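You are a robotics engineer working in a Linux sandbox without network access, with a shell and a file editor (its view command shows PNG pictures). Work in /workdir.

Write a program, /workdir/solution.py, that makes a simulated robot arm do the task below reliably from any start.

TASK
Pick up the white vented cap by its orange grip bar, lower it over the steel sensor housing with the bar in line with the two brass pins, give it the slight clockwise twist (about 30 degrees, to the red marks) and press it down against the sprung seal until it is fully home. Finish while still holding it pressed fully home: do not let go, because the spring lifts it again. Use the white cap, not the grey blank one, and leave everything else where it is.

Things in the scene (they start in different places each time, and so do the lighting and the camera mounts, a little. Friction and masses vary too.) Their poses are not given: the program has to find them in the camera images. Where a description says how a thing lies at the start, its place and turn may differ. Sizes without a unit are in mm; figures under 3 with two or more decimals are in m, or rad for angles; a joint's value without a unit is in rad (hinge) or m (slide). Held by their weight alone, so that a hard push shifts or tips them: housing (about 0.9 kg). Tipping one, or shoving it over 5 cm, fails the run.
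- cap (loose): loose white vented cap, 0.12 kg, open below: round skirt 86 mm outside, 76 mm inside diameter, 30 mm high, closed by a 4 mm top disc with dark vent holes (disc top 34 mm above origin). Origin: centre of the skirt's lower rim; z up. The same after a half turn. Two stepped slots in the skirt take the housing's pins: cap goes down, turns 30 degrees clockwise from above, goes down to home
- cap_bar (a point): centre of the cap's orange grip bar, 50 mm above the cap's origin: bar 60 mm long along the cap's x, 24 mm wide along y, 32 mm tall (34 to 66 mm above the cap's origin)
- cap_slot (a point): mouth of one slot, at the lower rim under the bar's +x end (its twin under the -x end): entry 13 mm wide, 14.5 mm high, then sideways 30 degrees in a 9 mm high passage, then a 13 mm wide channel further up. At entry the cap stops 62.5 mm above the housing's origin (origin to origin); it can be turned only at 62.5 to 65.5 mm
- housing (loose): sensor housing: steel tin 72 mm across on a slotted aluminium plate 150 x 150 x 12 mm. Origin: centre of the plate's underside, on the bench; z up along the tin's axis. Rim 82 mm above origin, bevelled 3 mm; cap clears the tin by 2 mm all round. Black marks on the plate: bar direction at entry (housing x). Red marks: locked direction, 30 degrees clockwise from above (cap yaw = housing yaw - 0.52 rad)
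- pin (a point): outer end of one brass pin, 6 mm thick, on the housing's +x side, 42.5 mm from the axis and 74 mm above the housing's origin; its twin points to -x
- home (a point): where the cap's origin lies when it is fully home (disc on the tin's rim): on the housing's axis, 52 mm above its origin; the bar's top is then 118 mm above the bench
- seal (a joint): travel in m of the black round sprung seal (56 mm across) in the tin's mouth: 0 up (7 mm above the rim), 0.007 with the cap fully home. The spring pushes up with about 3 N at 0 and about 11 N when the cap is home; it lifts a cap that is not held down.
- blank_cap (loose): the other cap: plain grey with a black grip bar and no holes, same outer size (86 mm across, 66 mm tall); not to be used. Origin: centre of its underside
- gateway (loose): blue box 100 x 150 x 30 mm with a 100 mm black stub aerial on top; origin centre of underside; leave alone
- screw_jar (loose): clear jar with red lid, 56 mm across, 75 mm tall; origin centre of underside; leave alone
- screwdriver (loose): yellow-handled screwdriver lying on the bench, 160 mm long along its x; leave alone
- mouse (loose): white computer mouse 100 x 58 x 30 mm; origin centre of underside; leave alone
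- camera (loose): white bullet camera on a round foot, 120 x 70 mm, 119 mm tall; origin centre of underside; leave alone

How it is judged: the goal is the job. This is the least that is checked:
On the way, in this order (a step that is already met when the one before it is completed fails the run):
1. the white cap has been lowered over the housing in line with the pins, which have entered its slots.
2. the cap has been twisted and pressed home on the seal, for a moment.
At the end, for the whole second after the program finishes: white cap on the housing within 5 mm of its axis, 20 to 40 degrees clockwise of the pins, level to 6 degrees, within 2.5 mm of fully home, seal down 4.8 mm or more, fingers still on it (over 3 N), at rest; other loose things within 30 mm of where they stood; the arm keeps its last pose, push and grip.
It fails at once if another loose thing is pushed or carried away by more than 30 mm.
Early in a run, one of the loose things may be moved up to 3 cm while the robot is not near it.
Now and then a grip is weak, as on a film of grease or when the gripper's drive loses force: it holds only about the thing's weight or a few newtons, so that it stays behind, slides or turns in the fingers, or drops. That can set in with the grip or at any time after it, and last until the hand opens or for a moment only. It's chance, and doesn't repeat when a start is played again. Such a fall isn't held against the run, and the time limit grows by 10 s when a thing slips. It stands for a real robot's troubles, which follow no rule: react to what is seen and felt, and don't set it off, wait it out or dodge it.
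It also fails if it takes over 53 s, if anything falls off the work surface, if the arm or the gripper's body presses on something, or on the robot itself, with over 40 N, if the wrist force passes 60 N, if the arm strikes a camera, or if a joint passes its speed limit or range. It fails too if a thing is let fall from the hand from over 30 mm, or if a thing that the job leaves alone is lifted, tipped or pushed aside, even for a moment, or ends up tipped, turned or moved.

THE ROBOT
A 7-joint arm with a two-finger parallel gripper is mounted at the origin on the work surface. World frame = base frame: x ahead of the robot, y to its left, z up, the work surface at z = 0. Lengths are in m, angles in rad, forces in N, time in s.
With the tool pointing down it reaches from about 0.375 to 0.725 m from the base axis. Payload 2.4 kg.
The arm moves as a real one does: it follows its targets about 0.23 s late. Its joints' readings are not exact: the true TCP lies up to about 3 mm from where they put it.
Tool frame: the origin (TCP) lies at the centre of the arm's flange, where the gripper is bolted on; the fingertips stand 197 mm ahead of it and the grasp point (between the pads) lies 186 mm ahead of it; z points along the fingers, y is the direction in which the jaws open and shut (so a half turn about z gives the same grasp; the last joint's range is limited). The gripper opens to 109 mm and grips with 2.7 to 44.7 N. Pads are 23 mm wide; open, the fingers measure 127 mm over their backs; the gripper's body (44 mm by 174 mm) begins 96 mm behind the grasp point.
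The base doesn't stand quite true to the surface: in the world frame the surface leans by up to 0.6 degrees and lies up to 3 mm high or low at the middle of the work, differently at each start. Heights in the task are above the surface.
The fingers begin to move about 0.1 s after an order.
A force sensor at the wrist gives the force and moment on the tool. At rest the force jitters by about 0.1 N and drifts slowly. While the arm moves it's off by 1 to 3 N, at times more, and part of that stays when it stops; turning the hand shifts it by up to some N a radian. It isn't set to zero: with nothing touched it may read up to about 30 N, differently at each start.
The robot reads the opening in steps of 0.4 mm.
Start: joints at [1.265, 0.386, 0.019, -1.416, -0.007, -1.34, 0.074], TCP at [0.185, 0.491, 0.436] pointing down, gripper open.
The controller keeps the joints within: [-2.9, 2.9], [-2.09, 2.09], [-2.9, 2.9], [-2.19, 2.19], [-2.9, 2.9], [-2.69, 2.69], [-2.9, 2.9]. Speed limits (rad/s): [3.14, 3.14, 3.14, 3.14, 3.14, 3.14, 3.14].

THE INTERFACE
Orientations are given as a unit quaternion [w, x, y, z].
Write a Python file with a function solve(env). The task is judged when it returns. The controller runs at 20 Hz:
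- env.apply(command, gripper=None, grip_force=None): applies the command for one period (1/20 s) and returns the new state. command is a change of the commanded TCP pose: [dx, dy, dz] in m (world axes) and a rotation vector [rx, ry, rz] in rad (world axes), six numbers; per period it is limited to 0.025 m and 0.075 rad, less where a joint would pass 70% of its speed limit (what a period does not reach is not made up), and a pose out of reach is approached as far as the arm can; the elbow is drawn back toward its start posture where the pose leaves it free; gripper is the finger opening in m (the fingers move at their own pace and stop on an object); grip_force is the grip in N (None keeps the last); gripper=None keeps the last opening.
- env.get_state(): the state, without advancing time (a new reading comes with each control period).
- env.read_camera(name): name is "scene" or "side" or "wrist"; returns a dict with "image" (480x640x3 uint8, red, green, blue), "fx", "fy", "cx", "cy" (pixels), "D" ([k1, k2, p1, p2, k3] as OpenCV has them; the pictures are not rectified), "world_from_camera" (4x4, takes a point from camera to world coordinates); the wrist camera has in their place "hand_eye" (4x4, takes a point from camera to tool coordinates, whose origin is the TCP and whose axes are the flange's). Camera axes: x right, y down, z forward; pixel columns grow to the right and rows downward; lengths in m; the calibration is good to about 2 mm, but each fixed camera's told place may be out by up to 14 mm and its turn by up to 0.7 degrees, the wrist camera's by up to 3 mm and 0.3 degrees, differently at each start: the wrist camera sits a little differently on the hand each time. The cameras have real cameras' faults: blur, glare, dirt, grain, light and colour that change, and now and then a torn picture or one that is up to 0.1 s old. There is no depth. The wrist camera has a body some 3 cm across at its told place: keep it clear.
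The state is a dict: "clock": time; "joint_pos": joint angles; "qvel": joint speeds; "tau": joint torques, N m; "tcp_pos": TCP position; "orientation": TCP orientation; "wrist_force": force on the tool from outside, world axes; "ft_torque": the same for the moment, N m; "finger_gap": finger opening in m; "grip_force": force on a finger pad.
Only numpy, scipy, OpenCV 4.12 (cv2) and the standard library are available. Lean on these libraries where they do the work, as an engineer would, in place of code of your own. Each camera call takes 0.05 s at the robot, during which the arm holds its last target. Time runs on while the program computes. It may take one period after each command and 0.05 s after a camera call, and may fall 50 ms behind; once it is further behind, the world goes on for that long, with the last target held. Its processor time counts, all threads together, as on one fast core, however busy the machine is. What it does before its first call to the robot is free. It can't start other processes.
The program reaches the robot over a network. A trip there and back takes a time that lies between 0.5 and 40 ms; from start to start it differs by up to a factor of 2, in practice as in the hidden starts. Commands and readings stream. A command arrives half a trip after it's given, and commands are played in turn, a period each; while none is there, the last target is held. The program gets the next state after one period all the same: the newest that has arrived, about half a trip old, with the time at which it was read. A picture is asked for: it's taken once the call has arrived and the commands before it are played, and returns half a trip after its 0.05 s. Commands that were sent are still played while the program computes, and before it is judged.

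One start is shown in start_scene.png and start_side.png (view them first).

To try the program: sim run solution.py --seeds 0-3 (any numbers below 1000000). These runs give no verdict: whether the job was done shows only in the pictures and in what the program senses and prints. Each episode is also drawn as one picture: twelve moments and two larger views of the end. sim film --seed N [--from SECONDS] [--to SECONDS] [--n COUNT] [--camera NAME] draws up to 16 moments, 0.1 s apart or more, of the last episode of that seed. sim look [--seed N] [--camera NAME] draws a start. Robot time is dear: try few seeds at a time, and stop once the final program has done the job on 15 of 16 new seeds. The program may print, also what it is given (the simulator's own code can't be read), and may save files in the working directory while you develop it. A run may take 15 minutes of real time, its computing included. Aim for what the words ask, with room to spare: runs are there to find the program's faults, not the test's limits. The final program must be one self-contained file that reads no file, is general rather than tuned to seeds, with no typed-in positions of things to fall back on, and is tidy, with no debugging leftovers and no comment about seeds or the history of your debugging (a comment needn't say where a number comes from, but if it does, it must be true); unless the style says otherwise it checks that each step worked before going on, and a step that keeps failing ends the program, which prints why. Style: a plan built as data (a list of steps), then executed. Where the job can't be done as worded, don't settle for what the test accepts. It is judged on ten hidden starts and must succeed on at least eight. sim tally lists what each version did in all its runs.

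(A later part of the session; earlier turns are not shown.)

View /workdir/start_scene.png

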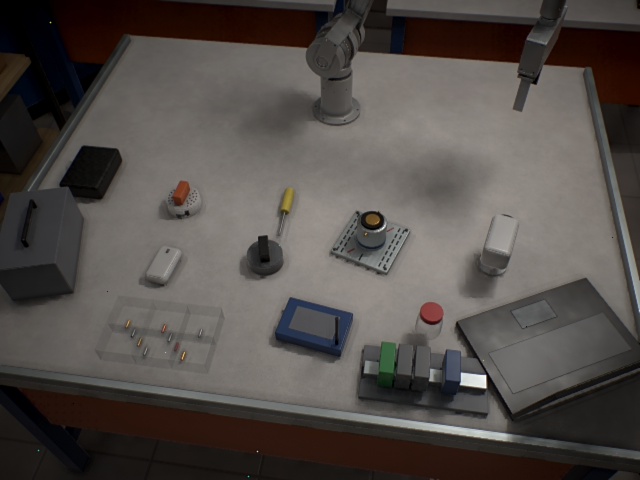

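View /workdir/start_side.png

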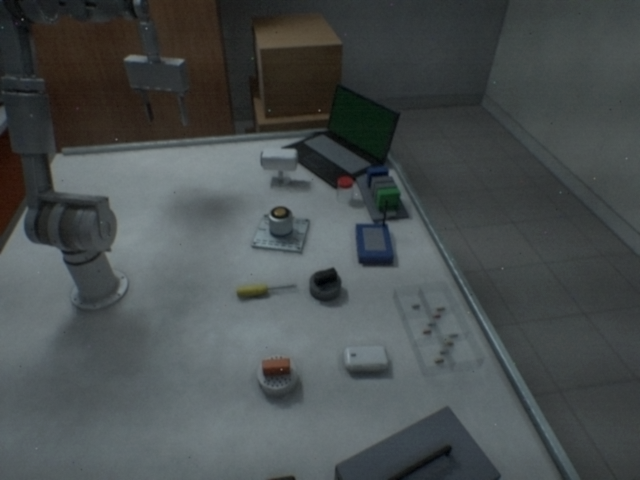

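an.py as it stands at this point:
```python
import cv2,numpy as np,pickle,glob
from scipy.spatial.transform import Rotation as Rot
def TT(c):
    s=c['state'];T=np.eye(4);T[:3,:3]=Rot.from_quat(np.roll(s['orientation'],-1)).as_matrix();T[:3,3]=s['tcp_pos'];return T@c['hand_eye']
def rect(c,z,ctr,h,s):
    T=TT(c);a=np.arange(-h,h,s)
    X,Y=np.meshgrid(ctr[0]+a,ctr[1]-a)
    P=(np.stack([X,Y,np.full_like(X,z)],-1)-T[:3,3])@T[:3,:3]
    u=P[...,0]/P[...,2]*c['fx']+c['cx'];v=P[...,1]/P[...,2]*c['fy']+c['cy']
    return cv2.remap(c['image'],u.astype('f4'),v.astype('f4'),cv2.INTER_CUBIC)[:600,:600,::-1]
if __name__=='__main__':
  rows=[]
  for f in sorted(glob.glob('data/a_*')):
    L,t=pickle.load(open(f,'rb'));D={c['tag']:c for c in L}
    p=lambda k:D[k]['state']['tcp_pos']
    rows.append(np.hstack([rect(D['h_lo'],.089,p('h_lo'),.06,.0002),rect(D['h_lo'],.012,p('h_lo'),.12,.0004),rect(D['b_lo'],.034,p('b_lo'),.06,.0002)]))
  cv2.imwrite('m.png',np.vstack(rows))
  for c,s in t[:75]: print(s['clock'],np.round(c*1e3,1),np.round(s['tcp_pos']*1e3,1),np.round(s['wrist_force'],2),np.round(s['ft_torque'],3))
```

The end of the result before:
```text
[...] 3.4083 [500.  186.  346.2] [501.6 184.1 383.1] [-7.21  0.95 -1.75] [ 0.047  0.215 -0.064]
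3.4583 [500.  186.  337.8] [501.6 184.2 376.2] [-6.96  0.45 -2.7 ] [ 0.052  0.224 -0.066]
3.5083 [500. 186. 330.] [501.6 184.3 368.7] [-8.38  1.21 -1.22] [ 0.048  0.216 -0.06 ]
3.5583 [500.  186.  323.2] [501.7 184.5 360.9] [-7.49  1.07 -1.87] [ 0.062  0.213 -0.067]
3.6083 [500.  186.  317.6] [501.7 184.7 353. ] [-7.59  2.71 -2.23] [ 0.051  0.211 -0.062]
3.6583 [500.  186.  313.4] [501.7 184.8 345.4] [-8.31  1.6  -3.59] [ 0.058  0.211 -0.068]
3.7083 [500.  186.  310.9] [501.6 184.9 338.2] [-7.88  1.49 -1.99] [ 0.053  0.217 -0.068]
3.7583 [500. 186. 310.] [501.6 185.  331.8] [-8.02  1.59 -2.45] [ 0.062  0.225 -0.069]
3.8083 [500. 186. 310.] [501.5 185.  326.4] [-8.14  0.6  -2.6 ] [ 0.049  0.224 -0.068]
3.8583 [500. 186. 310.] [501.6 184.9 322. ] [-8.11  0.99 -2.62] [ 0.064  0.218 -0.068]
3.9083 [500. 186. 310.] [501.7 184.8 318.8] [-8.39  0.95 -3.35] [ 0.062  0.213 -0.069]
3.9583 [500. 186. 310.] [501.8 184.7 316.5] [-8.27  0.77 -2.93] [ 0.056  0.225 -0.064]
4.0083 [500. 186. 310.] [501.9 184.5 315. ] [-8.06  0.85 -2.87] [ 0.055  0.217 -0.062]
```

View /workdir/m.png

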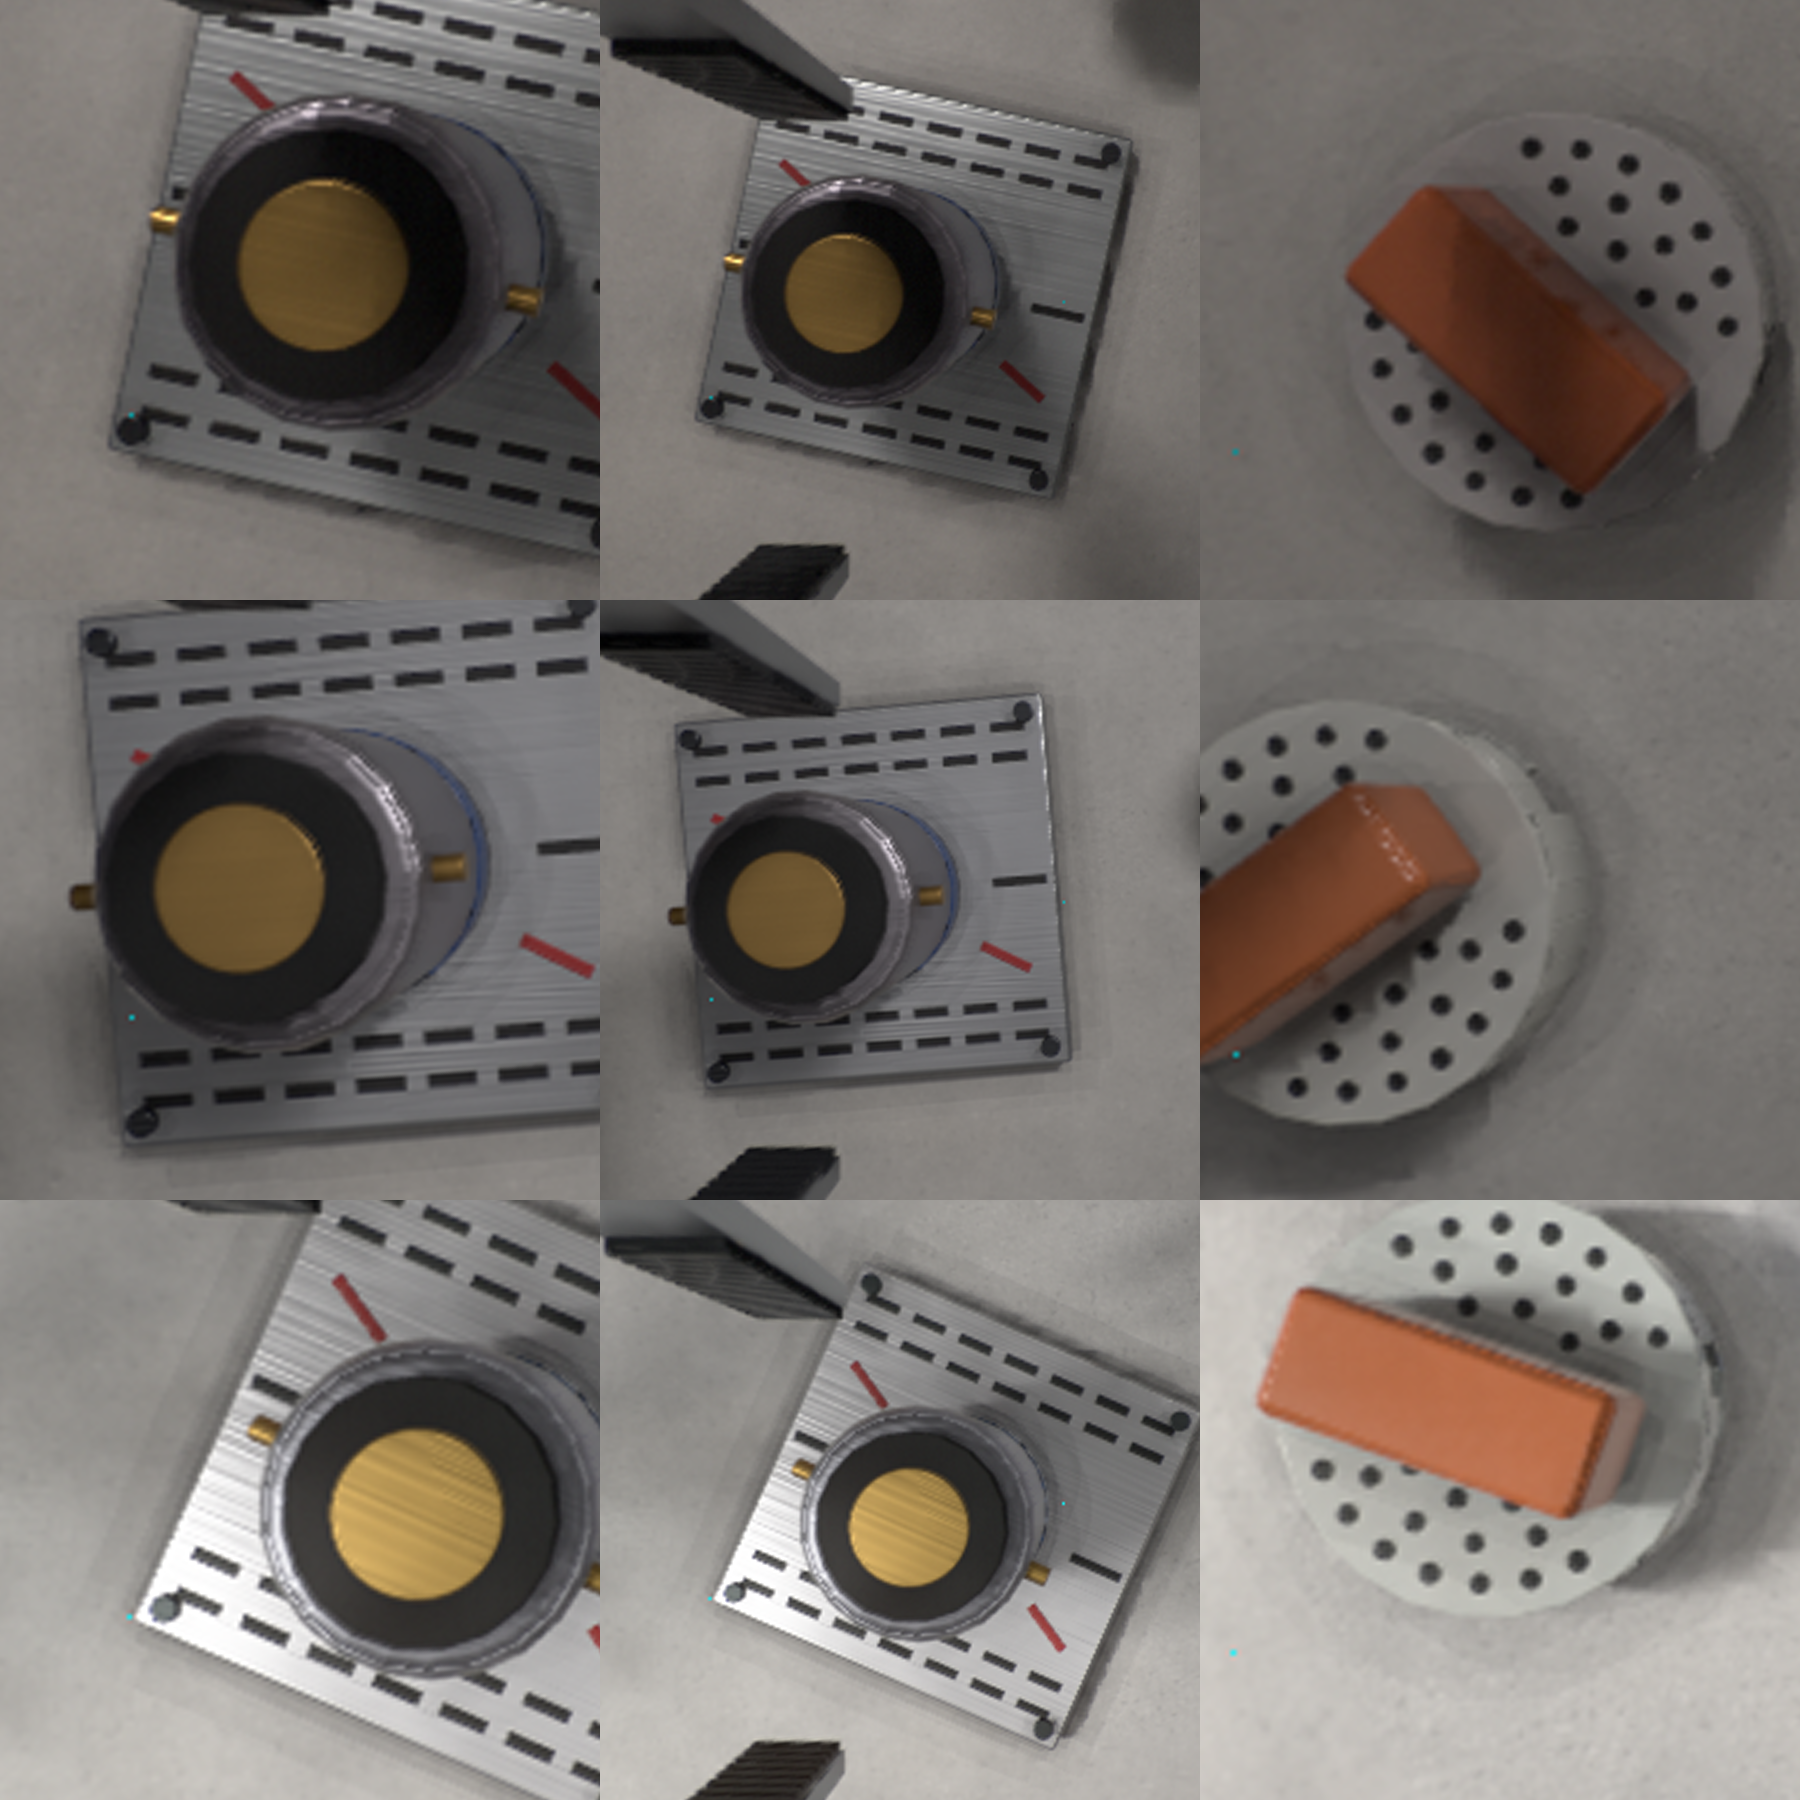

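```bash
cd /workdir; cat > an2.py <<'E'
from an import *
from scipy.optimize import least_squares
np.set_printoptions(precision=2,suppress=True,linewidth=160)
def blobs(I,s,k,amin,amax):
    g=cv2.GaussianBlur(I.max(2).astype('f4'),(0,0),1.5)
    bg=cv2.morphologyEx(g,cv2.MORPH_CLOSE,cv2.getStructuringElement(cv2.MORPH_ELLIPSE,(k,k)))
    d=1-g/(bg+1); n,l,st,c=cv2.connectedComponentsWithStats((d>.33).astype('u1'))
    a=st[:,4]*s*s; ok=(a>amin)&(a<amax)
    return np.c_[(c[ok,0]-300)*s,(300-c[ok,1])*s],a[ok]
fs=sorted(glob.glob('data/a_*'))
for f,c0,y0 in zip(fs,[(11,-4),(-31,-2),(0,18)],[-43,35,-20]):
    L,t=pickle.load(open(f,'rb'));D={c['tag']:c for c in L}
    for tag in('b_lo','b_l','b_r'):
        ctr=D['b_lo']['state']['tcp_pos'][:2]+np.array(c0)/1e3
        p,a=blobs(rect(D[tag],.034,ctr,.06,.0002),.2,41,8,22)
        p=p[np.hypot(*p.T)<43]
        best=min((least_squares(lambda x:np.abs(np.hypot(*(p-x[:2]).T)[:,None]-np.array([20,28,36])*x[2]).min(1),[i,j,1],loss='soft_l1',f_scale=.3) for i in(-4,0,4) for j in (-4,0,4)),key=lambda r:r.cost)
        q=(p-best.x[:2])/best.x[2];r=np.hypot(*q.T);th=(np.degrees(np.arctan2(q[:,1],q[:,0]))-y0)%360
        print(tag,best.x,np.median(a))
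        for R in(20,28,36):
            m=abs(r-R)<2;print('  ',r[m].mean().round(2),np.sort(th[m]))
for f,y0 in zip(fs,[-11.5,4.7,-25.5]):
    L,t=pickle.load(open(f,'rb'));D={c['tag']:c for c in L}
    p,a=blobs(rect(D['h_lo'],.012,D['h_lo']['state']['tcp_pos'],.12,.0004),.4,21,35,90)
    q=p@Rot.from_euler('z',y0,degrees=True).as_matrix()[:2,:2]
    print(np.c_[q,a][np.lexsort((q[:,0],np.round(q[:,1]/6)))].T)
E
python3 an2.py
```

```text
b_lo [-0.8  -0.42  0.98] 12.920000000000002
   19.93 [ 57.65  90.44 123.2 ]
   27.95 [ 51.46  77.43 103.49 129.7  258.11 284.14]
   36.05 [ 41.69  57.98  74.25  90.54 106.94 123.22 139.54 222.25 238.29 254.55 270.97 287.33 303.45 319.34]
b_l [-1.96  2.75  0.98] 12.96
   19.96 [ 57.94  90.75 123.33]
   27.91 [ 51.54  77.6  103.61 129.89 257.59]
   36.04 [ 41.73  58.14  74.27  90.61 106.96 123.23 139.59 222.17 238.13 254.29 270.52 286.78 303.14 318.42]
b_r [-4.97 -3.89  0.98] 12.8
   20.15 [ 90.9  238.11 270.55 303.25]
   27.98 [ 51.76  77.84 104.05 130.01 231.85 257.8  283.71 309.53]
   35.98 [ 42.05  58.26  74.72  90.79 107.25 123.35 139.77 222.06 238.32 254.49 270.7  286.88 303.16 319.3 ]
b_lo [-1.67 -0.66  0.99] 12.96
   19.93 [270.93]
   28.02 [ 52.11  78.04 104.   129.77 231.94 257.82 283.76 309.73]
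   35.99 [ 42.46  58.71  74.8   91.03 107.17 123.42 139.7  222.2  238.47 254.67 270.65 286.97 303.2  319.42]
b_l [-2.14 -0.03  0.99] 13.200000000000003
   19.95 [ 58.68  91.21 123.6  270.36]
   27.98 [ 52.07  78.12 103.93 129.77 231.46 257.54 283.45 309.53]
   36.01 [ 42.3   58.57  74.74  91.01 107.22 123.39 139.53 222.06 238.35 254.59 270.65 286.84 303.09 319.31]
b_r [-2.32 -1.77  0.99] 13.120000000000003
   19.85 [238.16 270.93 304.03]
   28.14 [ 77.97 103.72 231.99 257.85 283.98 309.98]
   35.98 [ 58.29  74.63  90.92 107.2  123.59 222.4  238.62 254.75 270.95 287.23 303.5  319.82]
b_lo [-2.01  1.4   1.  ] 13.000000000000002
   19.88 [ 57.48  90.44 270.57]
   28.0 [ 51.1   77.32 103.36 129.25 231.26 257.53 283.52 309.54]
   36.0 [ 41.44  57.78  74.08  90.36 106.6  122.92 139.07 221.58 237.8  254.14 270.43 286.69 302.93 319.14]
b_l [-2.18  2.21  1.  ] 12.900000000000002
   19.89 [57.23 89.92]
   27.98 [ 51.34  77.23 103.13 129.25 257.51 283.68]
   36.0 [ 41.62  57.71  73.92  90.25 106.53 122.74 138.98 222.08 237.91 254.23 270.48 286.76 302.97 319.07]
b_r [-2.68  0.44  1.  ] 13.280000000000001
   19.9 [238.   270.57 303.17]
   27.98 [ 77.32 103.34 231.41 257.44 283.54 309.31]
   36.02 [ 57.8   74.06  90.24 106.61 122.88 221.64 237.83 254.14 270.37 286.59 302.81 319.09]
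[[-37.55 -17.64   2.27  22.04  41.85  77.67 -57.21  22.13  42.    61.81  62.7  -36.18 -16.26   3.69  23.55  43.58  63.47 -16.03   3.83  23.75  43.79]
 [-52.21 -52.54 -52.76 -53.1  -53.43 -45.87 -40.07 -41.3  -41.59 -41.89   7.57  59.03  58.63  58.33  57.96  57.68  57.37  70.67  70.35  69.99  69.67]
 [ 50.56  46.4   47.68  48.16  51.52  39.52  52.    52.48  46.72  52.    77.44  46.08  42.56  47.52  42.88  45.6   51.68  47.2   52.16  48.48  52.48]]
[[-50.71 -31.16 -11.21   8.47  28.41  51.24 -70.41 -11.16   8.54  28.35  48.24  48.13 -70.92 -51.2  -31.34 -11.43   8.33  28.31  48.1  -74.36 -51.21 -31.32
  -11.47   8.43  28.22  51.19]
 [-57.16 -57.25 -57.48 -57.61 -57.61 -60.14 -45.39 -45.44 -45.52 -45.68 -45.79   3.95  53.71  53.74  53.8   53.8   53.81  53.8   53.79  67.91  65.71  65.72
   65.7   65.73  65.77  68.19]
 [ 54.72  49.76  54.72  46.56  49.12  84.64  56.    46.24  51.68  50.08  50.24  77.76  47.52  51.2   46.24  50.08  45.12  51.04  54.56  88.64  44.8   47.36
   52.96  48.48  52.    85.92]]
[[-39.75 -16.4    3.29  23.91  43.65  63.81  87.05 -36.79  63.35  83.3  -42.33  81.87 -39.7  -19.51   0.52  20.61  40.43  60.51  80.56 -19.95   0.26  20.18
   40.28  60.12  83.27 -20.16  13.74  37.89]
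 [-58.44 -55.52 -54.91 -54.35 -53.72 -53.15 -54.8  -44.05 -41.11 -40.56   5.89   9.46  56.07  56.64  57.18  57.66  58.21  58.81  59.35  68.68  69.24  69.78
   70.27  70.83  73.64  82.59  83.53  84.33]
 [ 82.08  52.8   39.68  49.92  48.48  52.    87.68  46.4   46.24  51.36  55.84  75.68  46.72  51.68  46.4   47.04  46.24  50.56  54.4   46.08  49.12  53.12
   48.96  53.44  86.4   66.24  50.08  46.72]]
```

```bash
cd /workdir; cat > solution.py <<'E'
"""Fit the white bayonet cap on the sensor housing and hold it pressed home.

The fixed cameras only say where to look. The wrist camera measures the cap by its vent holes and
the housing by its seal and the slots in its plate. During the fitting it sees both in one picture,
so the errors of the arm and of the camera mount cancel. Contacts are felt at the wrist.

The job is the list PLAN at the end of the file. Poses are 4x4 matrices; units are m, rad, N and s.
"""
from collections import Counter, deque
from dataclasses import dataclass
from typing import Callable, Optional

import cv2
import numpy as np
from scipy.optimize import least_squares
from scipy.spatial import cKDTree
from scipy.spatial.transform import Rotation

# Robot
PERIOD = 0.05
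FINGERTIP = 0.197           # ahead of the TCP
REACH = (0.375, 0.725)
LOOK_HEIGHT = 0.35          # TCP height at which the fingertips clear all loose things
WIDE_OPEN = 0.109
BAR_OPENING = 0.044         # clears the bar and keeps the fingers within the cap's outline
GRIP_FORCE = 35.0
TOUCH_FORCE = 3.5
PRESS_FORCE = 18.0          # well above the spring's 11 N, so the disc bears on the rim

# Cap: heights above its origin
DISC_TOP = 0.034
BAR_MIDDLE = 0.050
BAR_TOP = 0.066
BAR_WIDTH = 0.024

# Housing: heights above its origin
PLATE_TOP = 0.012
SEAL_TOP = 0.089
BRASS_RADIUS = 0.017        # the brass disc in the middle of the seal

# Cap origin above housing origin
CARRY_HEIGHT = 0.110
HOVER_HEIGHT = 0.095
RIM_HEIGHT = 0.082
ENTERED_HEIGHT = 0.071      # below this the pins are wholly inside the slots
TURN_HEIGHT = 0.064
STOP_HEIGHT = 0.0625
SEAL_HEIGHT = 0.059         # the disc just touches the seal
HOME_HEIGHT = 0.052
LOCK_YAW = -np.radians(30)


class StepFailed(Exception):
    """A step did not do what it was meant to."""


class CapLost(StepFailed):
    """The cap is no longer between the fingers."""


def require(condition, reason):
    if not condition:
        raise StepFailed(reason)


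# ---------------------------------------------------------------------------------------- geometry

def make_pose(position=(0, 0, 0), rotvec=(0, 0, 0)):
    pose = np.eye(4)
    pose[:3, :3] = cv2.Rodrigues(np.asarray(rotvec, float))[0]
    pose[:3, 3] = position
    return pose


def upright(position, yaw=0.0):
    return make_pose(position, (0, 0, yaw))


def raised(height):
    return make_pose((0, 0, height))


def yaw_of(pose):
    return np.arctan2(pose[1, 0], pose[0, 0])


def bearing(position):
    return np.arctan2(position[1], position[0])


def tilt_between(a, b):
    return np.arccos(np.clip(a[:3, 2] @ b[:3, 2], -1, 1))


def difference(start, end):
    """Shift and rotation vector, in world axes, that take one pose to another."""
    turn = Rotation.from_matrix(end[:3, :3] @ start[:3, :3].T).as_rotvec()
    return np.r_[end[:3, 3] - start[:3, 3], turn]


def displaced(pose, change):
    """The pose after a shift and rotation vector in world axes."""
    moved = make_pose(rotvec=change[3:]) @ pose
    moved[:3, 3] = pose[:3, 3] + change[:3]
    return moved


def near(a, b, distance, degrees):
    change = difference(a, b)
    return np.linalg.norm(change[:3]) < distance and np.linalg.norm(change[3:]) < np.radians(degrees)


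def facing(pose, yaw):
    """Of a pose and its half-turned twin, the one whose x axis is closer to the given yaw."""
    return pose if np.cos(yaw_of(pose) - yaw) >= 0 else pose @ upright((0, 0, 0), np.pi)


POINT_DOWN = make_pose(rotvec=(np.pi, 0, 0))
GRASP = raised(DISC_TOP + FINGERTIP) @ POINT_DOWN   # tool in the cap's frame, fingertips on the disc


def lookout(spot, turn=0.0):
    """Tool pose, within reach, from which the wrist camera looks down on a spot."""
    radius = np.hypot(*spot[:2])
    x, y = np.asarray(spot[:2]) * np.clip(radius, *REACH) / radius
    return upright((x, y, LOOK_HEIGHT), bearing(spot) + turn) @ POINT_DOWN


# ------------------------------------------------------------------------------------------ vision

@dataclass
class Pattern:
    """Dark marks on a level face of a thing."""
    points: np.ndarray      # centres, in the thing's frame
    width: float            # of one mark
    area: tuple             # least and greatest area of a mark
    tolerance: float        # how far a mark may be seen from its place
    pixel: float            # resolution at which the face is examined


VENT_HOLES = Pattern(
    np.array([(radius * np.sin(angle), side * radius * np.cos(angle), DISC_TOP)
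              for radius, count, pitch in ((0.020, 3, 32.6), (0.028, 4, 26.0), (0.036, 7, 16.3))
              for angle in np.radians(pitch) * (np.arange(count) - (count - 1) / 2)
              for side in (-1, 1)]),
    width=0.004, area=(7e-6, 30e-6), tolerance=0.0006, pixel=0.0004)

PLATE_SLOTS = Pattern(
    np.array([(0.020 * column, y, PLATE_TOP)
              for y, columns in ((-0.062, range(-2, 3)), (-0.050, range(-3, 4)), (0.0, (-3, 3)),
                                 (0.050, range(-3, 4)), (0.062, range(-2, 3)))
              for column in columns]),
    width=0.004, area=(32e-6, 100e-6), tolerance=0.0010, pixel=0.0006)

MIN_MARKS = 8


class View:
    """One picture together with the pose of the camera that took it."""

    def __init__(self, shot, camera_pose):
        self.image = shot["image"]
        self.matrix = np.array([[shot["fx"], 0, shot["cx"]], [0, shot["fy"], shot["cy"]], [0, 0, 1]])
        self.distortion = np.asarray(shot["D"], float)
        self.from_world = np.linalg.inv(camera_pose)

    def project(self, pose, points):
        """Pixels of points given in the frame `pose`."""
        local = self.from_world @ pose
        pixels, _ = cv2.projectPoints(points @ local[:3, :3].T + local[:3, 3], np.zeros(3),
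                                      np.zeros(3), self.matrix, self.distortion)
        return pixels[:, 0]

    def plan(self, pose, half_size, pixel):
        """The xy plane of `pose` seen square on: column and row are (x, y + half_size) / pixel."""
        local = (self.from_world @ pose)[:3, [0, 1, 3]]
        rays = local @ [[pixel, 0, -half_size], [0, pixel, -half_size], [0, 0, 1]]
        size = int(2 * half_size / pixel) + 1
        maps = cv2.initUndistortRectifyMap(self.matrix, self.distortion, np.linalg.inv(rays),
                                           np.eye(3), (size, size), cv2.CV_32FC1)
        return cv2.remap(self.image, *maps, cv2.INTER_LINEAR).astype(np.float32)


def ring_mean(image, inner, outer, pixel):
    """Mean of the image over a ring round each pixel."""
    n = int(outer / pixel)
    radius = np.hypot(*np.mgrid[-n:n + 1, -n:n + 1]) * pixel
    ring = ((radius >= inner) & (radius < outer)).astype(np.float32)
    return cv2.filter2D(image, -1, ring / ring.sum())


def seal_score(plan, pixel):
    """High where a brass disc lies in a black ring with lighter surroundings."""
    log = np.log(plan + 10)
    light, warmth = log.mean(axis=2), log[..., 0] - log[..., 2]
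    black = ring_mean(light, 0.020, 0.027, pixel)
    return np.minimum.reduce([
        ring_mean(light, 0, 0.014, pixel) - black,
        ring_mean(light, 0.032, 0.042, pixel) - black,
        ring_mean(warmth, 0, 0.014, pixel) - ring_mean(warmth, 0.022, 0.040, pixel) + 0.15])


def bar_score(plan, pixel):
    """High in the middle of an orange patch about as large as the grip bar."""
    hsv = cv2.cvtColor(cv2.GaussianBlur(plan, (0, 0), 1), cv2.COLOR_RGB2HSV)
    orange = cv2.inRange(hsv, (8, 0.38, 20), (29, 1, 255)).astype(np.float32) / 255
    return ring_mean(orange, 0, 0.032, pixel) - ring_mean(orange, 0.045, 0.060, pixel)


def likely_spots(view, score_of, height):
    """Up to three places on the bench, best first, where a feature at this height scores well."""
    pixel, half_size, middle = 0.0025, 0.6, np.array([np.mean(REACH), 0, 0])
    score = score_of(view.plan(upright(middle) @ raised(height), half_size, pixel), pixel)
    y, x = np.indices(score.shape) * pixel - half_size
    x += middle[0]
    score[np.abs(np.hypot(x, y) - np.mean(REACH)) > np.ptp(REACH) / 2 + 0.08] = 0
    spots = []
    while len(spots) < 3 and score.max() > 0.17:
        best = np.unravel_index(score.argmax(), score.shape)
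        spots.append(np.array([x[best], y[best], 0]))
        score[np.hypot(x - x[best], y - y[best]) < 0.05] = 0
    return spots


def dark_marks(view, pose, pattern, margin):
    """Centres, in the frame `pose`, of the dark marks seen on the plane of the pattern."""
    height, pixel = pattern.points[0, 2], pattern.pixel
    half_size = np.linalg.norm(pattern.points[:, :2], axis=1).max() + margin + 0.008
    plan = view.plan(pose @ raised(height), half_size, pixel)
    red = cv2.GaussianBlur(plan[..., 0], (0, 0), 1)
    ground = cv2.morphologyEx(red, cv2.MORPH_CLOSE, np.ones((2 * int(pattern.width / pixel) + 1,) * 2))
    _, _, stats, centres = cv2.connectedComponentsWithStats((red < 0.68 * ground).astype(np.uint8))
    area = stats[:, cv2.CC_STAT_AREA] * pixel ** 2
    centres = centres[(area > pattern.area[0]) & (area < pattern.area[1])] * pixel - half_size
    return np.c_[centres, np.full(len(centres), height)]


def match_marks(marks, pattern, max_shift, max_zoom):
    """Pair marks with pattern points under the best shift, turn and zoom; gives both indices."""
    seen, model = marks[:, :2] @ (1, 1j), pattern.points[:, :2] @ (1, 1j)
    pairs = np.argwhere(np.triu(np.abs(seen[:, None] - seen) > 0.018))
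    a, b = np.random.default_rng(0).permutation(pairs)[:60].T
    c, d = np.nonzero(~np.eye(len(model), dtype=bool))
    factor = (model[c] - model[d]) / (seen[a] - seen[b])[:, None]
    shift = model[c] - factor * seen[a][:, None]
    allowed = (np.abs(np.abs(factor) - 1) < max_zoom) & (np.abs(shift) < max_shift)
    require(allowed.any(), "the marks in the picture do not match")
    placed = factor[allowed][:, None] * seen + shift[allowed][:, None]
    limit = 3 * pattern.tolerance
    miss, nearest = cKDTree(pattern.points[:, :2]).query(
        np.dstack([placed.real, placed.imag]), distance_upper_bound=limit)
    best = np.minimum(miss, limit).sum(axis=1).argmin()
    hits = np.flatnonzero(miss[best] < limit)
    return hits, nearest[best, hits]


def fit_pose(view, guess, points, pixels, free_tilt):
    """The pose that projects points onto pixels; unless free_tilt, it keeps the guess's z axis."""
    def pose_of(x):
        return guess @ make_pose(x[:3], x[3:] if free_tilt else (0, 0, x[3]))

    fit = least_squares(lambda x: (view.project(pose_of(x), points) - pixels).ravel(),
                        np.zeros(6 if free_tilt else 4), method="lm")
    return pose_of(fit.x)


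def fit_pattern(view, guess, pattern, max_shift, max_zoom, free_tilt):
    """Pose of a patterned thing near a guess, with the points and pixels it rests on."""
    marks = dark_marks(view, guess, pattern, max_shift)
    require(len(marks) >= MIN_MARKS, "too few marks are in sight")
    seen, known = match_marks(marks, pattern, max_shift, max_zoom)
    require(len(seen) >= 5, "the marks in the picture do not match")
    pose = fit_pose(view, guess, pattern.points[known], view.project(guess, marks[seen]), False)
    for slack in (3, 2, 1):
        marks = dark_marks(view, pose, pattern, 0)
        miss, known = cKDTree(pattern.points).query(marks)
        good = miss < slack * pattern.tolerance
        require(good.sum() >= MIN_MARKS, "too few marks lie where they should")
        points, pixels = pattern.points[known[good]], view.project(pose, marks[good])
        pose = fit_pose(view, pose, points, pixels, free_tilt)
    return pose, points, pixels


def brass_centre(view, housing):
    """World position of the middle of the seal's brass disc, from its edge."""
    pixel, half_size, rays = 0.00025, 0.026, 90
    n = round(half_size / pixel)
    top = housing @ raised(SEAL_TOP)
    light = cv2.GaussianBlur(view.plan(top, half_size, pixel)[..., :2].sum(axis=2), (0, 0), 2)
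    polar = cv2.warpPolar(light, (n, rays), (n, n), n, cv2.INTER_LINEAR)
    first = int(0.6 * BRASS_RADIUS / pixel)
    radius = (np.gradient(polar, axis=1)[:, first:-2].argmin(axis=1) + first) * pixel
    edge = radius * np.exp(2j * np.pi * np.arange(rays) / rays)
    fit = least_squares(lambda x: np.abs(edge - complex(x[0], x[1])) - x[2], (0, 0, BRASS_RADIUS),
                        loss="cauchy", f_scale=pixel, x_scale=pixel, gtol=None)
    require(abs(fit.x[2] - BRASS_RADIUS) < 0.002 and np.median(np.abs(fit.fun)) < 0.0005,
            "the seal is not in sight")
    return (top @ (fit.x[0], fit.x[1], 0, 1))[:3]


def housing_pose(view, spot):
    """Full pose of the uncovered housing standing near a spot."""
    brass = brass_centre(view, upright(spot))
    guess = upright(brass) @ raised(-SEAL_TOP)
    pose, points, pixels = fit_pattern(view, guess, PLATE_SLOTS, 0.008, 0.05, False)
    pose = fit_pose(view, pose, np.vstack([points, (0, 0, SEAL_TOP)]),
                    np.vstack([pixels, view.project(np.eye(4), brass[None])]), True)
    require(tilt_between(pose, guess) < np.radians(3), "the housing does not look level")
    return pose


def plate_pose(view, last):
    """Pose of the housing close to its last one, from what the cap leaves visible of the plate."""
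    return facing(fit_pattern(view, last, PLATE_SLOTS, 0.009, 0.04, False)[0], yaw_of(last))


def cap_pose(view, guess):
    """Pose of the cap near a guess. A tilt too small to be measured well is taken from the guess."""
    pose, points, pixels = fit_pattern(view, guess, VENT_HOLES, 0.025, 0.35, True)
    tilt = tilt_between(pose, guess)
    require(tilt < np.radians(35), "the cap is not upright")
    bar = bar_score(view.plan(pose @ raised(BAR_TOP), 0.06, 0.002), 0.002)
    require(bar[len(bar) // 2, len(bar) // 2] > 0.1, "there is no orange bar between the holes")
    if tilt < np.radians(2.5):
        local = np.linalg.inv(guess) @ pose
        pose = fit_pose(view, guess @ upright(local[:3, 3], yaw_of(local)), points, pixels, False)
    return facing(pose, yaw_of(guess))


def first_success(attempt, options, reason):
    """The result of the first option on which the attempt does not fail."""
    for option in options:
        try:
            return attempt(option)
        except CapLost:
            raise
        except StepFailed:
            continue
    raise StepFailed(reason)


# ------------------------------------------------------------------------------------------- robot

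class Robot:
    """Motion, touch, grip and pictures."""

    def __init__(self, env):
        self.env = env
        self.states = deque([env.get_state()], maxlen=5)
        self.goal = self.pose           # where the commands sent so far will bring the tool
        self.camera_shift = np.zeros(3)  # correction of the wrist camera's place, in tool axes
        self.holding = False

    @property
    def state(self):
        return self.states[-1]

    @property
    def pose(self):
        turn = Rotation.from_quat(np.roll(self.state["orientation"], -1))
        return make_pose(self.state["tcp_pos"], turn.as_rotvec())

    def upward_force(self, samples=5):
        return np.mean([state["wrist_force"][2] for state in self.states][-samples:])

    def tick(self, goal=None, **hand):
        """Command a goal close to the last one, or hold that, for one period."""
        goal = self.goal if goal is None else goal
        self.states.append(self.env.apply(difference(self.goal, goal), **hand))
        self.goal = goal
        if self.holding and self.state["finger_gap"] < BAR_WIDTH / 2:
            self.holding = False
            raise CapLost("the cap has slipped out of the fingers")

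    def wait(self, seconds):
        for _ in range(round(seconds / PERIOD)):
            self.tick()

    def settle(self):
        """Wait until the arm has caught up with its commands."""
        self.wait(0.25)
        for _ in range(20):
            if np.linalg.norm(self.state["tcp_pos"] - self.states[-3]["tcp_pos"]) < 0.0003:
                return
            self.tick()

    def glide(self, target, speed=0.35):
        """Command a smooth straight move, without waiting for the arm to arrive."""
        start, change = self.goal, difference(self.goal, target)
        distance, angle = np.linalg.norm(change[:3]), np.linalg.norm(change[3:])
        duration = max(np.pi / 2 * distance / speed, np.pi / 2 * angle / 1.35,
                       2.2 * np.sqrt(distance), 0.8 * np.sqrt(angle), PERIOD)
        for phase in np.linspace(0, np.pi, int(np.ceil(duration / PERIOD)) + 1)[1:]:
            self.tick(displaced(start, change * (1 - np.cos(phase)) / 2))

    def move(self, *targets, speed=0.35):
        """Move through free space and come to rest at the last target."""
        for target in targets:
            self.glide(target, speed)
        self.settle()
        self.goal = self.pose

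    def feel_down(self, distance, speed):
        """Advance along the fingers from rest, stopping at a touch. Tells whether there was one."""
        free, start = self.upward_force(), self.goal
        travel, idle = 0.0, 0
        while idle < 8:
            idle += travel >= distance
            travel = min(travel + speed * PERIOD, distance)
            self.tick(start @ raised(travel))
            if self.upward_force(1) - free > TOUCH_FORCE:
                travel = (np.linalg.inv(start) @ self.pose)[2, 3]
                self.tick(start @ raised(travel))
                self.tick()
                if self.upward_force(2) - free > TOUCH_FORCE / 2:
                    self.settle()
                    return True
        return False

    def set_fingers(self, opening):
        """Open or close the hand and wait for the fingers to stop."""
        self.holding = False
        self.tick(gripper=opening, grip_force=GRIP_FORCE)
        self.wait(0.25)
        for _ in range(40):
            if abs(self.state["finger_gap"] - self.states[-4]["finger_gap"]) < 0.0005:
                return
            self.tick()

    def view(self, camera):
        shot = self.env.read_camera(camera)
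        if camera != "wrist":
            return View(shot, shot["world_from_camera"])
        self.tick()
        return View(shot, self.pose @ make_pose(self.camera_shift) @ shot["hand_eye"])

    def measure(self, pose_in):
        """A pose from the wrist camera, accepted once two pictures agree on it."""
        poses, reason = [], "the pictures disagree"
        for attempt in range(5):
            try:
                pose = pose_in(self.view("wrist"))
            except CapLost:
                raise
            except StepFailed as failure:
                reason = str(failure)
                if attempt >= 2 and not poses:
                    break
                continue
            for other in poses:
                if near(pose, other, 0.0015, 2):
                    return displaced(pose, difference(pose, other) / 2)
            poses.append(pose)
        raise StepFailed(reason)


# ------------------------------------------------------------------------------------------- steps

class Job:
    """What is known of the cap and the housing, and the steps that act on them."""

    def __init__(self, env):
        self.robot = Robot(env)
        self.housing = None         # world poses, as last seen
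        self.cap = None
        self.rest = None            # where the cap was picked up
        self.in_hand = None         # the cap in the tool's frame, as last seen
        self.as_gripped = None      # the same just after the fingers closed
        self.unloaded = None        # force reading before pressing

    # What is seen and felt

    @property
    def fit(self):
        """The cap's pose in the housing's frame."""
        return facing(np.linalg.inv(self.housing) @ self.cap, LOCK_YAW / 2)

    def pins_in_slots(self):
        return np.hypot(*self.fit[:2, 3]) < 0.006 and self.fit[2, 3] < ENTERED_HEIGHT

    def pins_in_channels(self):
        return self.pins_in_slots() and self.fit[2, 3] < (STOP_HEIGHT + SEAL_HEIGHT) / 2 \
            and yaw_of(self.fit) < LOCK_YAW / 2

    def hand_is_empty(self):
        return not self.robot.holding

    def push(self, samples=5):
        return self.robot.upward_force(samples) - self.unloaded

    def see_housing(self):
        """Measure the uncovered housing anywhere in the wrist camera's picture."""
        heading = None if self.housing is None else yaw_of(self.housing)

        def pose_in(view):
            pose = first_success(lambda spot: housing_pose(view, spot),
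                                 likely_spots(view, seal_score, SEAL_TOP),
                                 "the wrist camera does not see the housing")
            return facing(pose, bearing(pose[:3, 3]) if heading is None else heading)

        self.housing = self.robot.measure(pose_in)

    def see_loose_cap(self):
        """Measure the cap anywhere in the wrist camera's picture."""
        def on_bench(spot):
            pose = self.housing @ upright((0, 0, 0), bearing(spot) - yaw_of(self.housing))
            pose[:2, 3] = spot[:2]
            return pose

        self.cap = self.robot.measure(lambda view: first_success(
            lambda spot: cap_pose(view, on_bench(spot)), likely_spots(view, bar_score, BAR_MIDDLE),
            "the wrist camera does not see the cap standing upright"))

    def see_held_cap(self):
        robot = self.robot
        self.cap = robot.measure(lambda view: cap_pose(view, robot.pose @ np.linalg.inv(GRASP)))
        self.in_hand = np.linalg.inv(robot.pose) @ self.cap

    def see_fit(self):
        """Measure the held cap and the plate beneath it in the same pictures."""
        robot = self.robot

        def housing_from_cap(view):
            self.cap = cap_pose(view, robot.pose @ np.linalg.inv(GRASP))
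            self.in_hand = np.linalg.inv(robot.pose) @ self.cap
            return np.linalg.inv(self.cap) @ plate_pose(view, self.housing)

        relative = robot.measure(housing_from_cap)
        self.housing = self.cap @ relative

    def look_for(self, score_of, height, see, turn, reason):
        """Visit the spots that the cameras suggest until `see` finds the thing at one."""
        def visit(spot):
            self.robot.move(lookout(spot, turn))
            see()

        spots = (spot for camera in ("scene", "wrist", "side")
                 for spot in likely_spots(self.robot.view(camera), score_of, height))
        first_success(visit, spots, reason)

    def check_grip(self):
        require(self.robot.state["grip_force"] > GRIP_FORCE / 3, "the grip has gone weak")
        require(near(self.in_hand, self.as_gripped, 0.003, 4), "the cap has slid in the fingers")

    def tool_for(self, height, yaw=0.0, back=0.0):
        """The tool pose that puts the held cap at this height and turn over the housing."""
        cap = self.housing @ upright((-back, 0, height), yaw)
        return cap @ np.linalg.inv(self.in_hand)

    # Steps

    def find_housing(self):
        self.look_for(seal_score, SEAL_TOP, self.see_housing, 0.8, "the housing was not found")

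    def calibrate_camera(self):
        """Turn the hand over the housing: it seems to move by the error in the camera's place."""
        robot = self.robot
        first_tool, first_seal = robot.pose, self.housing @ raised(SEAL_TOP)
        robot.move(lookout(self.housing[:3, 3], -0.5))
        self.see_housing()
        drift = difference(first_seal, self.housing @ raised(SEAL_TOP))[:2]
        shift = np.linalg.solve((first_tool - robot.pose)[:2, :2], drift)
        require(np.linalg.norm(shift) < 0.007, "the housing moved between the two views")
        robot.camera_shift[:2] += shift
        self.housing[:3, 3] += robot.pose[:3, :2] @ shift

    def put_cap_down(self):
        """Bring the cap to rest, on the housing if it is on its pins, else where it was picked up."""
        robot = self.robot
        if self.pins_in_slots():
            robot.move(raised(max(SEAL_HEIGHT - self.fit[2, 3], 0)) @ robot.goal)
            return
        above = raised(0.006) @ self.rest @ np.linalg.inv(self.in_hand)
        robot.move(raised(max(robot.goal[2, 3] - above[2, 3], 0)) @ above, above)
        require(robot.feel_down(0.015, 0.010), "nothing is under the cap to put it on")

    def find_cap(self):
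        robot = self.robot
        if robot.state["finger_gap"] < BAR_OPENING - 0.002:
            robot.set_fingers(BAR_OPENING)
        if robot.goal[2, 3] < LOOK_HEIGHT - 0.005:
            robot.glide(raised(LOOK_HEIGHT - robot.goal[2, 3]) @ robot.goal)
        robot.tick(gripper=WIDE_OPEN)
        self.look_for(bar_score, BAR_MIDDLE, self.see_loose_cap, 0.0,
                      "the white cap was not found standing upright")

    def grasp_cap(self):
        """Grip the whole height of the bar, with the fingertips just clear of the disc."""
        robot = self.robot
        if self.pins_in_slots():
            self.cap = facing(self.cap, yaw_of(self.housing))
        robot.tick(gripper=BAR_OPENING)
        robot.move(self.cap @ raised(BAR_TOP - DISC_TOP + 0.030) @ GRASP)
        self.rest = self.cap = robot.measure(lambda view: cap_pose(view, self.cap))
        robot.move(self.cap @ raised(0.007) @ GRASP, speed=0.12)
        require(robot.feel_down(0.014, 0.008), "the fingertips did not meet the cap")
        robot.move(robot.pose @ raised(-0.001))
        robot.set_fingers(0.0)
        require(abs(robot.state["finger_gap"] - BAR_WIDTH) < 0.003, "the fingers missed the bar")
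        robot.holding = True
        self.see_held_cap()
        self.as_gripped = self.in_hand
        self.check_grip()

    def lift_cap(self):
        self.robot.move(raised(0.015) @ self.robot.goal)
        self.see_held_cap()
        self.check_grip()

    def carry_cap(self):
        """Stop short of the housing, where the cap does not hide it, and measure it afresh."""
        robot = self.robot
        beside = self.tool_for(CARRY_HEIGHT, back=0.085)
        robot.move(raised(max(beside[2, 3] - robot.goal[2, 3], 0)) @ robot.goal, beside)
        self.see_housing()
        self.see_held_cap()

    def align_cap(self):
        for _ in range(4):
            require(tilt_between(self.in_hand, POINT_DOWN) < np.radians(12),
                    "the cap hangs crooked in the fingers")
            self.robot.move(self.tool_for(HOVER_HEIGHT))
            self.see_fit()
            if np.hypot(*self.fit[:2, 3]) < 0.0012 and near(self.fit, raised(HOVER_HEIGHT), 0.003, 2):
                return
        raise StepFailed("the cap does not come into line with the pins")

    def lower_cap(self):
        robot = self.robot
        height = min(self.fit[2, 3], RIM_HEIGHT + 0.003)
        if not self.pins_in_slots():
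            robot.move(self.tool_for(height))
        touched = robot.feel_down(height - STOP_HEIGHT + 0.003, 0.008)
        robot.move(raised(TURN_HEIGHT - STOP_HEIGHT) @ robot.pose)
        self.see_fit()
        require(self.pins_in_slots(), "the cap stopped before the pins entered its slots")
        require(touched and abs(self.fit[2, 3] - TURN_HEIGHT) < 0.003,
                "the cap did not reach the top of the entry slots")

    def twist_cap(self):
        for _ in range(3):
            self.check_grip()
            self.robot.move(self.tool_for(self.fit[2, 3], LOCK_YAW))
            self.see_fit()
            if abs(yaw_of(self.fit) - LOCK_YAW) < np.radians(2):
                return
        raise StepFailed("the cap does not turn to the red marks")

    def press_cap(self):
        robot = self.robot
        self.unloaded = robot.upward_force()
        floor = robot.pose[2, 3] - (self.fit[2, 3] - HOME_HEIGHT) - 0.006
        for _ in range(round(6 / PERIOD)):
            lack = PRESS_FORCE - self.push(2)
            if lack < 1 or robot.pose[2, 3] < floor:
                break
            robot.tick(robot.goal @ raised(0.0005 * lack * PERIOD))
        robot.settle()

    def confirm_home(self):
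        self.robot.wait(0.3)
        self.see_fit()
        require(near(self.fit, upright((0, 0, HOME_HEIGHT), LOCK_YAW), 0.004, 6)
                and self.fit[2, 3] < HOME_HEIGHT + 0.0018, "the cap is not fully home")
        require(self.push() > 0.75 * PRESS_FORCE, "the cap is not held down firmly")
        self.check_grip()


# -------------------------------------------------------------------------------------------- plan

@dataclass(frozen=True)
class Step:
    name: str
    action: Callable
    on_failure: str                     # the step to go back to
    skip_if: Optional[Callable] = None


PLAN = [
    Step("find housing", Job.find_housing, "find housing"),
    Step("calibrate camera", Job.calibrate_camera, "find housing"),
    Step("put cap down", Job.put_cap_down, "put cap down", skip_if=Job.hand_is_empty),
    Step("find cap", Job.find_cap, "find cap"),
    Step("grasp cap", Job.grasp_cap, "find cap"),
    Step("lift cap", Job.lift_cap, "put cap down", skip_if=Job.pins_in_slots),
    Step("carry cap", Job.carry_cap, "put cap down", skip_if=Job.pins_in_slots),
    Step("align cap", Job.align_cap, "put cap down", skip_if=Job.pins_in_slots),
    Step("lower cap", Job.lower_cap, "carry cap", skip_if=Job.pins_in_channels),
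    Step("twist cap", Job.twist_cap, "put cap down", skip_if=Job.pins_in_channels),
    Step("press cap", Job.press_cap, "put cap down"),
    Step("confirm home", Job.confirm_home, "put cap down"),
]
ON_CAP_LOST = "find cap"
MAX_FAILURES = 3    # of any one step


def execute(plan, job):
    """Run the steps in order, going back where one fails, and giving up if it keeps failing."""
    names = [step.name for step in plan]
    failures = Counter()
    index = 0
    while index < len(plan):
        step = plan[index]
        try:
            if not (step.skip_if and step.skip_if(job)):
                step.action(job)
            index += 1
        except StepFailed as failure:
            failures[step.name] += 1
            if failures[step.name] >= MAX_FAILURES:
                print(f"Giving up: '{step.name}' keeps failing: {failure}.")
                return
            resume = ON_CAP_LOST if isinstance(failure, CapLost) else step.on_failure
            print(f"'{step.name}' failed: {failure}. Going back to '{resume}'.")
            index = names.index(resume)
    print(f"The cap is home, turned {-np.degrees(yaw_of(job.fit)):.0f} degrees clockwise "
          f"and held down with {job.push():.0f} N.")


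def solve(env):
    cv2.setNumThreads(1)
    execute(PLAN, Job(env))
E
cat > off.py <<'E'
from an import *
import solution as S,time
np.set_printoptions(precision=2,suppress=True,linewidth=160)
def show(p): return np.r_[p[:3,3]*1e3,np.degrees(p[:2,2]),np.degrees(S.yaw_of(S.facing(p,0)))]
for f in sorted(glob.glob('data/a_*')):
    L,t=pickle.load(open(f,'rb'))
    for c in L:
        t0=time.time()
        v=S.View(c,c['world_from_camera'] if 'world_from_camera' in c else TT(c))
        hs=S.likely_spots(v,S.seal_score,.089);bs=S.likely_spots(v,S.bar_score,.05);t1=time.time()
        try:
            if c['tag'][0]=='s': print(c['tag'],hs,bs)
            elif c['tag'][0]=='h': print(c['tag'],len(hs),show(S.housing_pose(v,hs[0])@S.raised(.089)),round(t1-t0,2),round(time.time()-t1,2))
            else:
                p,pt,_=S.fit_pattern(v,S.upright(bs[0]),S.VENT_HOLES,.025,.35,True)
                print(c['tag'],len(bs),show(S.cap_pose(v,S.upright(bs[0]))),show(p),len(pt),round(time.time()-t1,2))
        except S.StepFailed as e: print(c['tag'],e)
E
python3 off.py
```

```text
scene [array([0.66, 0.15, 0.  ])] [array([ 0.4 , -0.26,  0.  ])]
side [array([0.65, 0.16, 0.  ]), array([ 0.65, -0.35,  0.  ])] [array([ 0.4 , -0.25,  0.  ])]
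h_hi 2 [658.51 152.19  87.51  -0.23  -0.62 -12.39] 0.18 0.05
h_lo 1 [658.11 152.44  87.35  -0.22  -0.65 -12.44] 0.15 0.04
h_l 3 [657.39 155.18  87.99  -0.18  -0.71 -12.47] 0.17 0.05
h_r 3 [655.8  150.89  88.11  -0.18  -0.69 -12.35] 0.18 0.04
h_mid 1 [658.14 152.88  87.94  -0.19  -0.59 -12.39] 0.15 0.05
b_hi 1 [ 427.39 -260.67   -5.84    0.      0.    -42.17] [ 427.44 -260.85   -5.91   -0.11    0.3   -42.15] 25 0.28
b_lo 1 [ 426.71 -261.5    -5.61    0.      0.    -42.25] [ 426.86 -261.34   -5.37   -0.16   -0.26  -42.29] 23 0.23
b_l 1 [ 426.66 -259.4    -5.43    0.      0.    -42.34] [ 426.58 -258.62   -4.82    0.18   -1.02  -42.31] 21 0.21
b_r 1 [ 423.74 -262.94   -4.95    0.      0.    -42.21] [ 424.12 -262.74   -5.23   -0.71   -0.24  -42.34] 25 0.25
scene [array([0.55, 0.22, 0.  ])] [array([ 0.57, -0.05,  0.  ])]
side [array([0.54, 0.2 , 0.  ]), array([0.71, 0.25, 0.  ]), array([ 0.69, -0.03,  0.  ])] [array([ 0.57, -0.06,  0.  ]), array([0.73, 0.31, 0.  ])]
h_hi 3 [533.62 225.04  87.79  -0.49  -0.48   4.72] 0.18 0.03
h_lo 2 [533.72 224.49  87.55  -0.52  -0.54   4.67] 0.16 0.04
h_l 3 [533.66 224.83  87.87  -0.44  -0.28   4.62] 0.16 0.05
h_r 2 [533.77 224.37  87.97  -0.62  -0.51   4.71] 0.16 0.03
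h_mid 2 [533.46 225.09  87.76  -0.5   -0.51   4.71] 0.14 0.04
b_hi 1 [542.41 -51.93  -2.9    0.     0.    35.93] [543.04 -51.85  -2.33  -0.78  -0.07  36.  ] 25 0.22
b_lo 1 [542.48 -52.45  -2.69   0.     0.    35.91] [543.16 -52.06  -2.24  -0.83  -0.59  35.86] 23 0.21
b_l 1 [542.61 -52.36  -2.42   0.     0.    35.81] [543.28 -51.99  -2.07  -1.01  -0.44  35.91] 26 0.22
b_r 1 [542.63 -52.56  -2.46   0.     0.    35.96] [542.84 -52.08  -2.78  -0.46  -0.66  35.9 ] 19 0.22
scene [array([0.5 , 0.19, 0.  ])] [array([ 0.7 , -0.07,  0.  ])]
side [array([0.52, 0.18, 0.  ]), array([ 0.52, -0.58,  0.  ]), array([ 0.47, -0.58,  0.  ])] [array([ 0.71, -0.07,  0.  ]), array([ 0.46, -0.28,  0.  ]), array([0.72, 0.31, 0.  ])]
h_hi 2 [525.59 181.76  89.75   0.1   -0.27 -23.86] 0.13 0.03
h_lo 3 [525.79 181.38  89.34   0.13  -0.27 -23.89] 0.12 0.03
h_l 3 [525.49 182.39  89.86   0.09  -0.06 -23.86] 0.11 0.04
h_r 2 [525.31 180.91  89.95   0.01  -0.31 -23.89] 0.13 0.03
h_mid 1 [525.67 181.87  89.99   0.15  -0.3  -23.87] 0.11 0.03
b_hi 1 [710.34 -50.22   0.48   0.     0.   -19.57] [710.58 -50.14   0.65  -0.35  -0.14 -19.6 ] 26 0.19
b_lo 1 [710.32 -50.71   0.23   0.     0.   -19.66] [710.51 -50.5    0.42  -0.24  -0.38 -19.76] 25 0.24
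b_l 1 [710.18 -49.8    0.48   0.     0.   -19.65] [709.97 -50.     0.21   0.32   0.26 -19.66] 22 0.21
b_r 1 [709.64 -51.91   0.57   0.     0.   -19.67] [709.99 -51.93   0.5   -0.6    0.07 -19.74] 21 0.14
```

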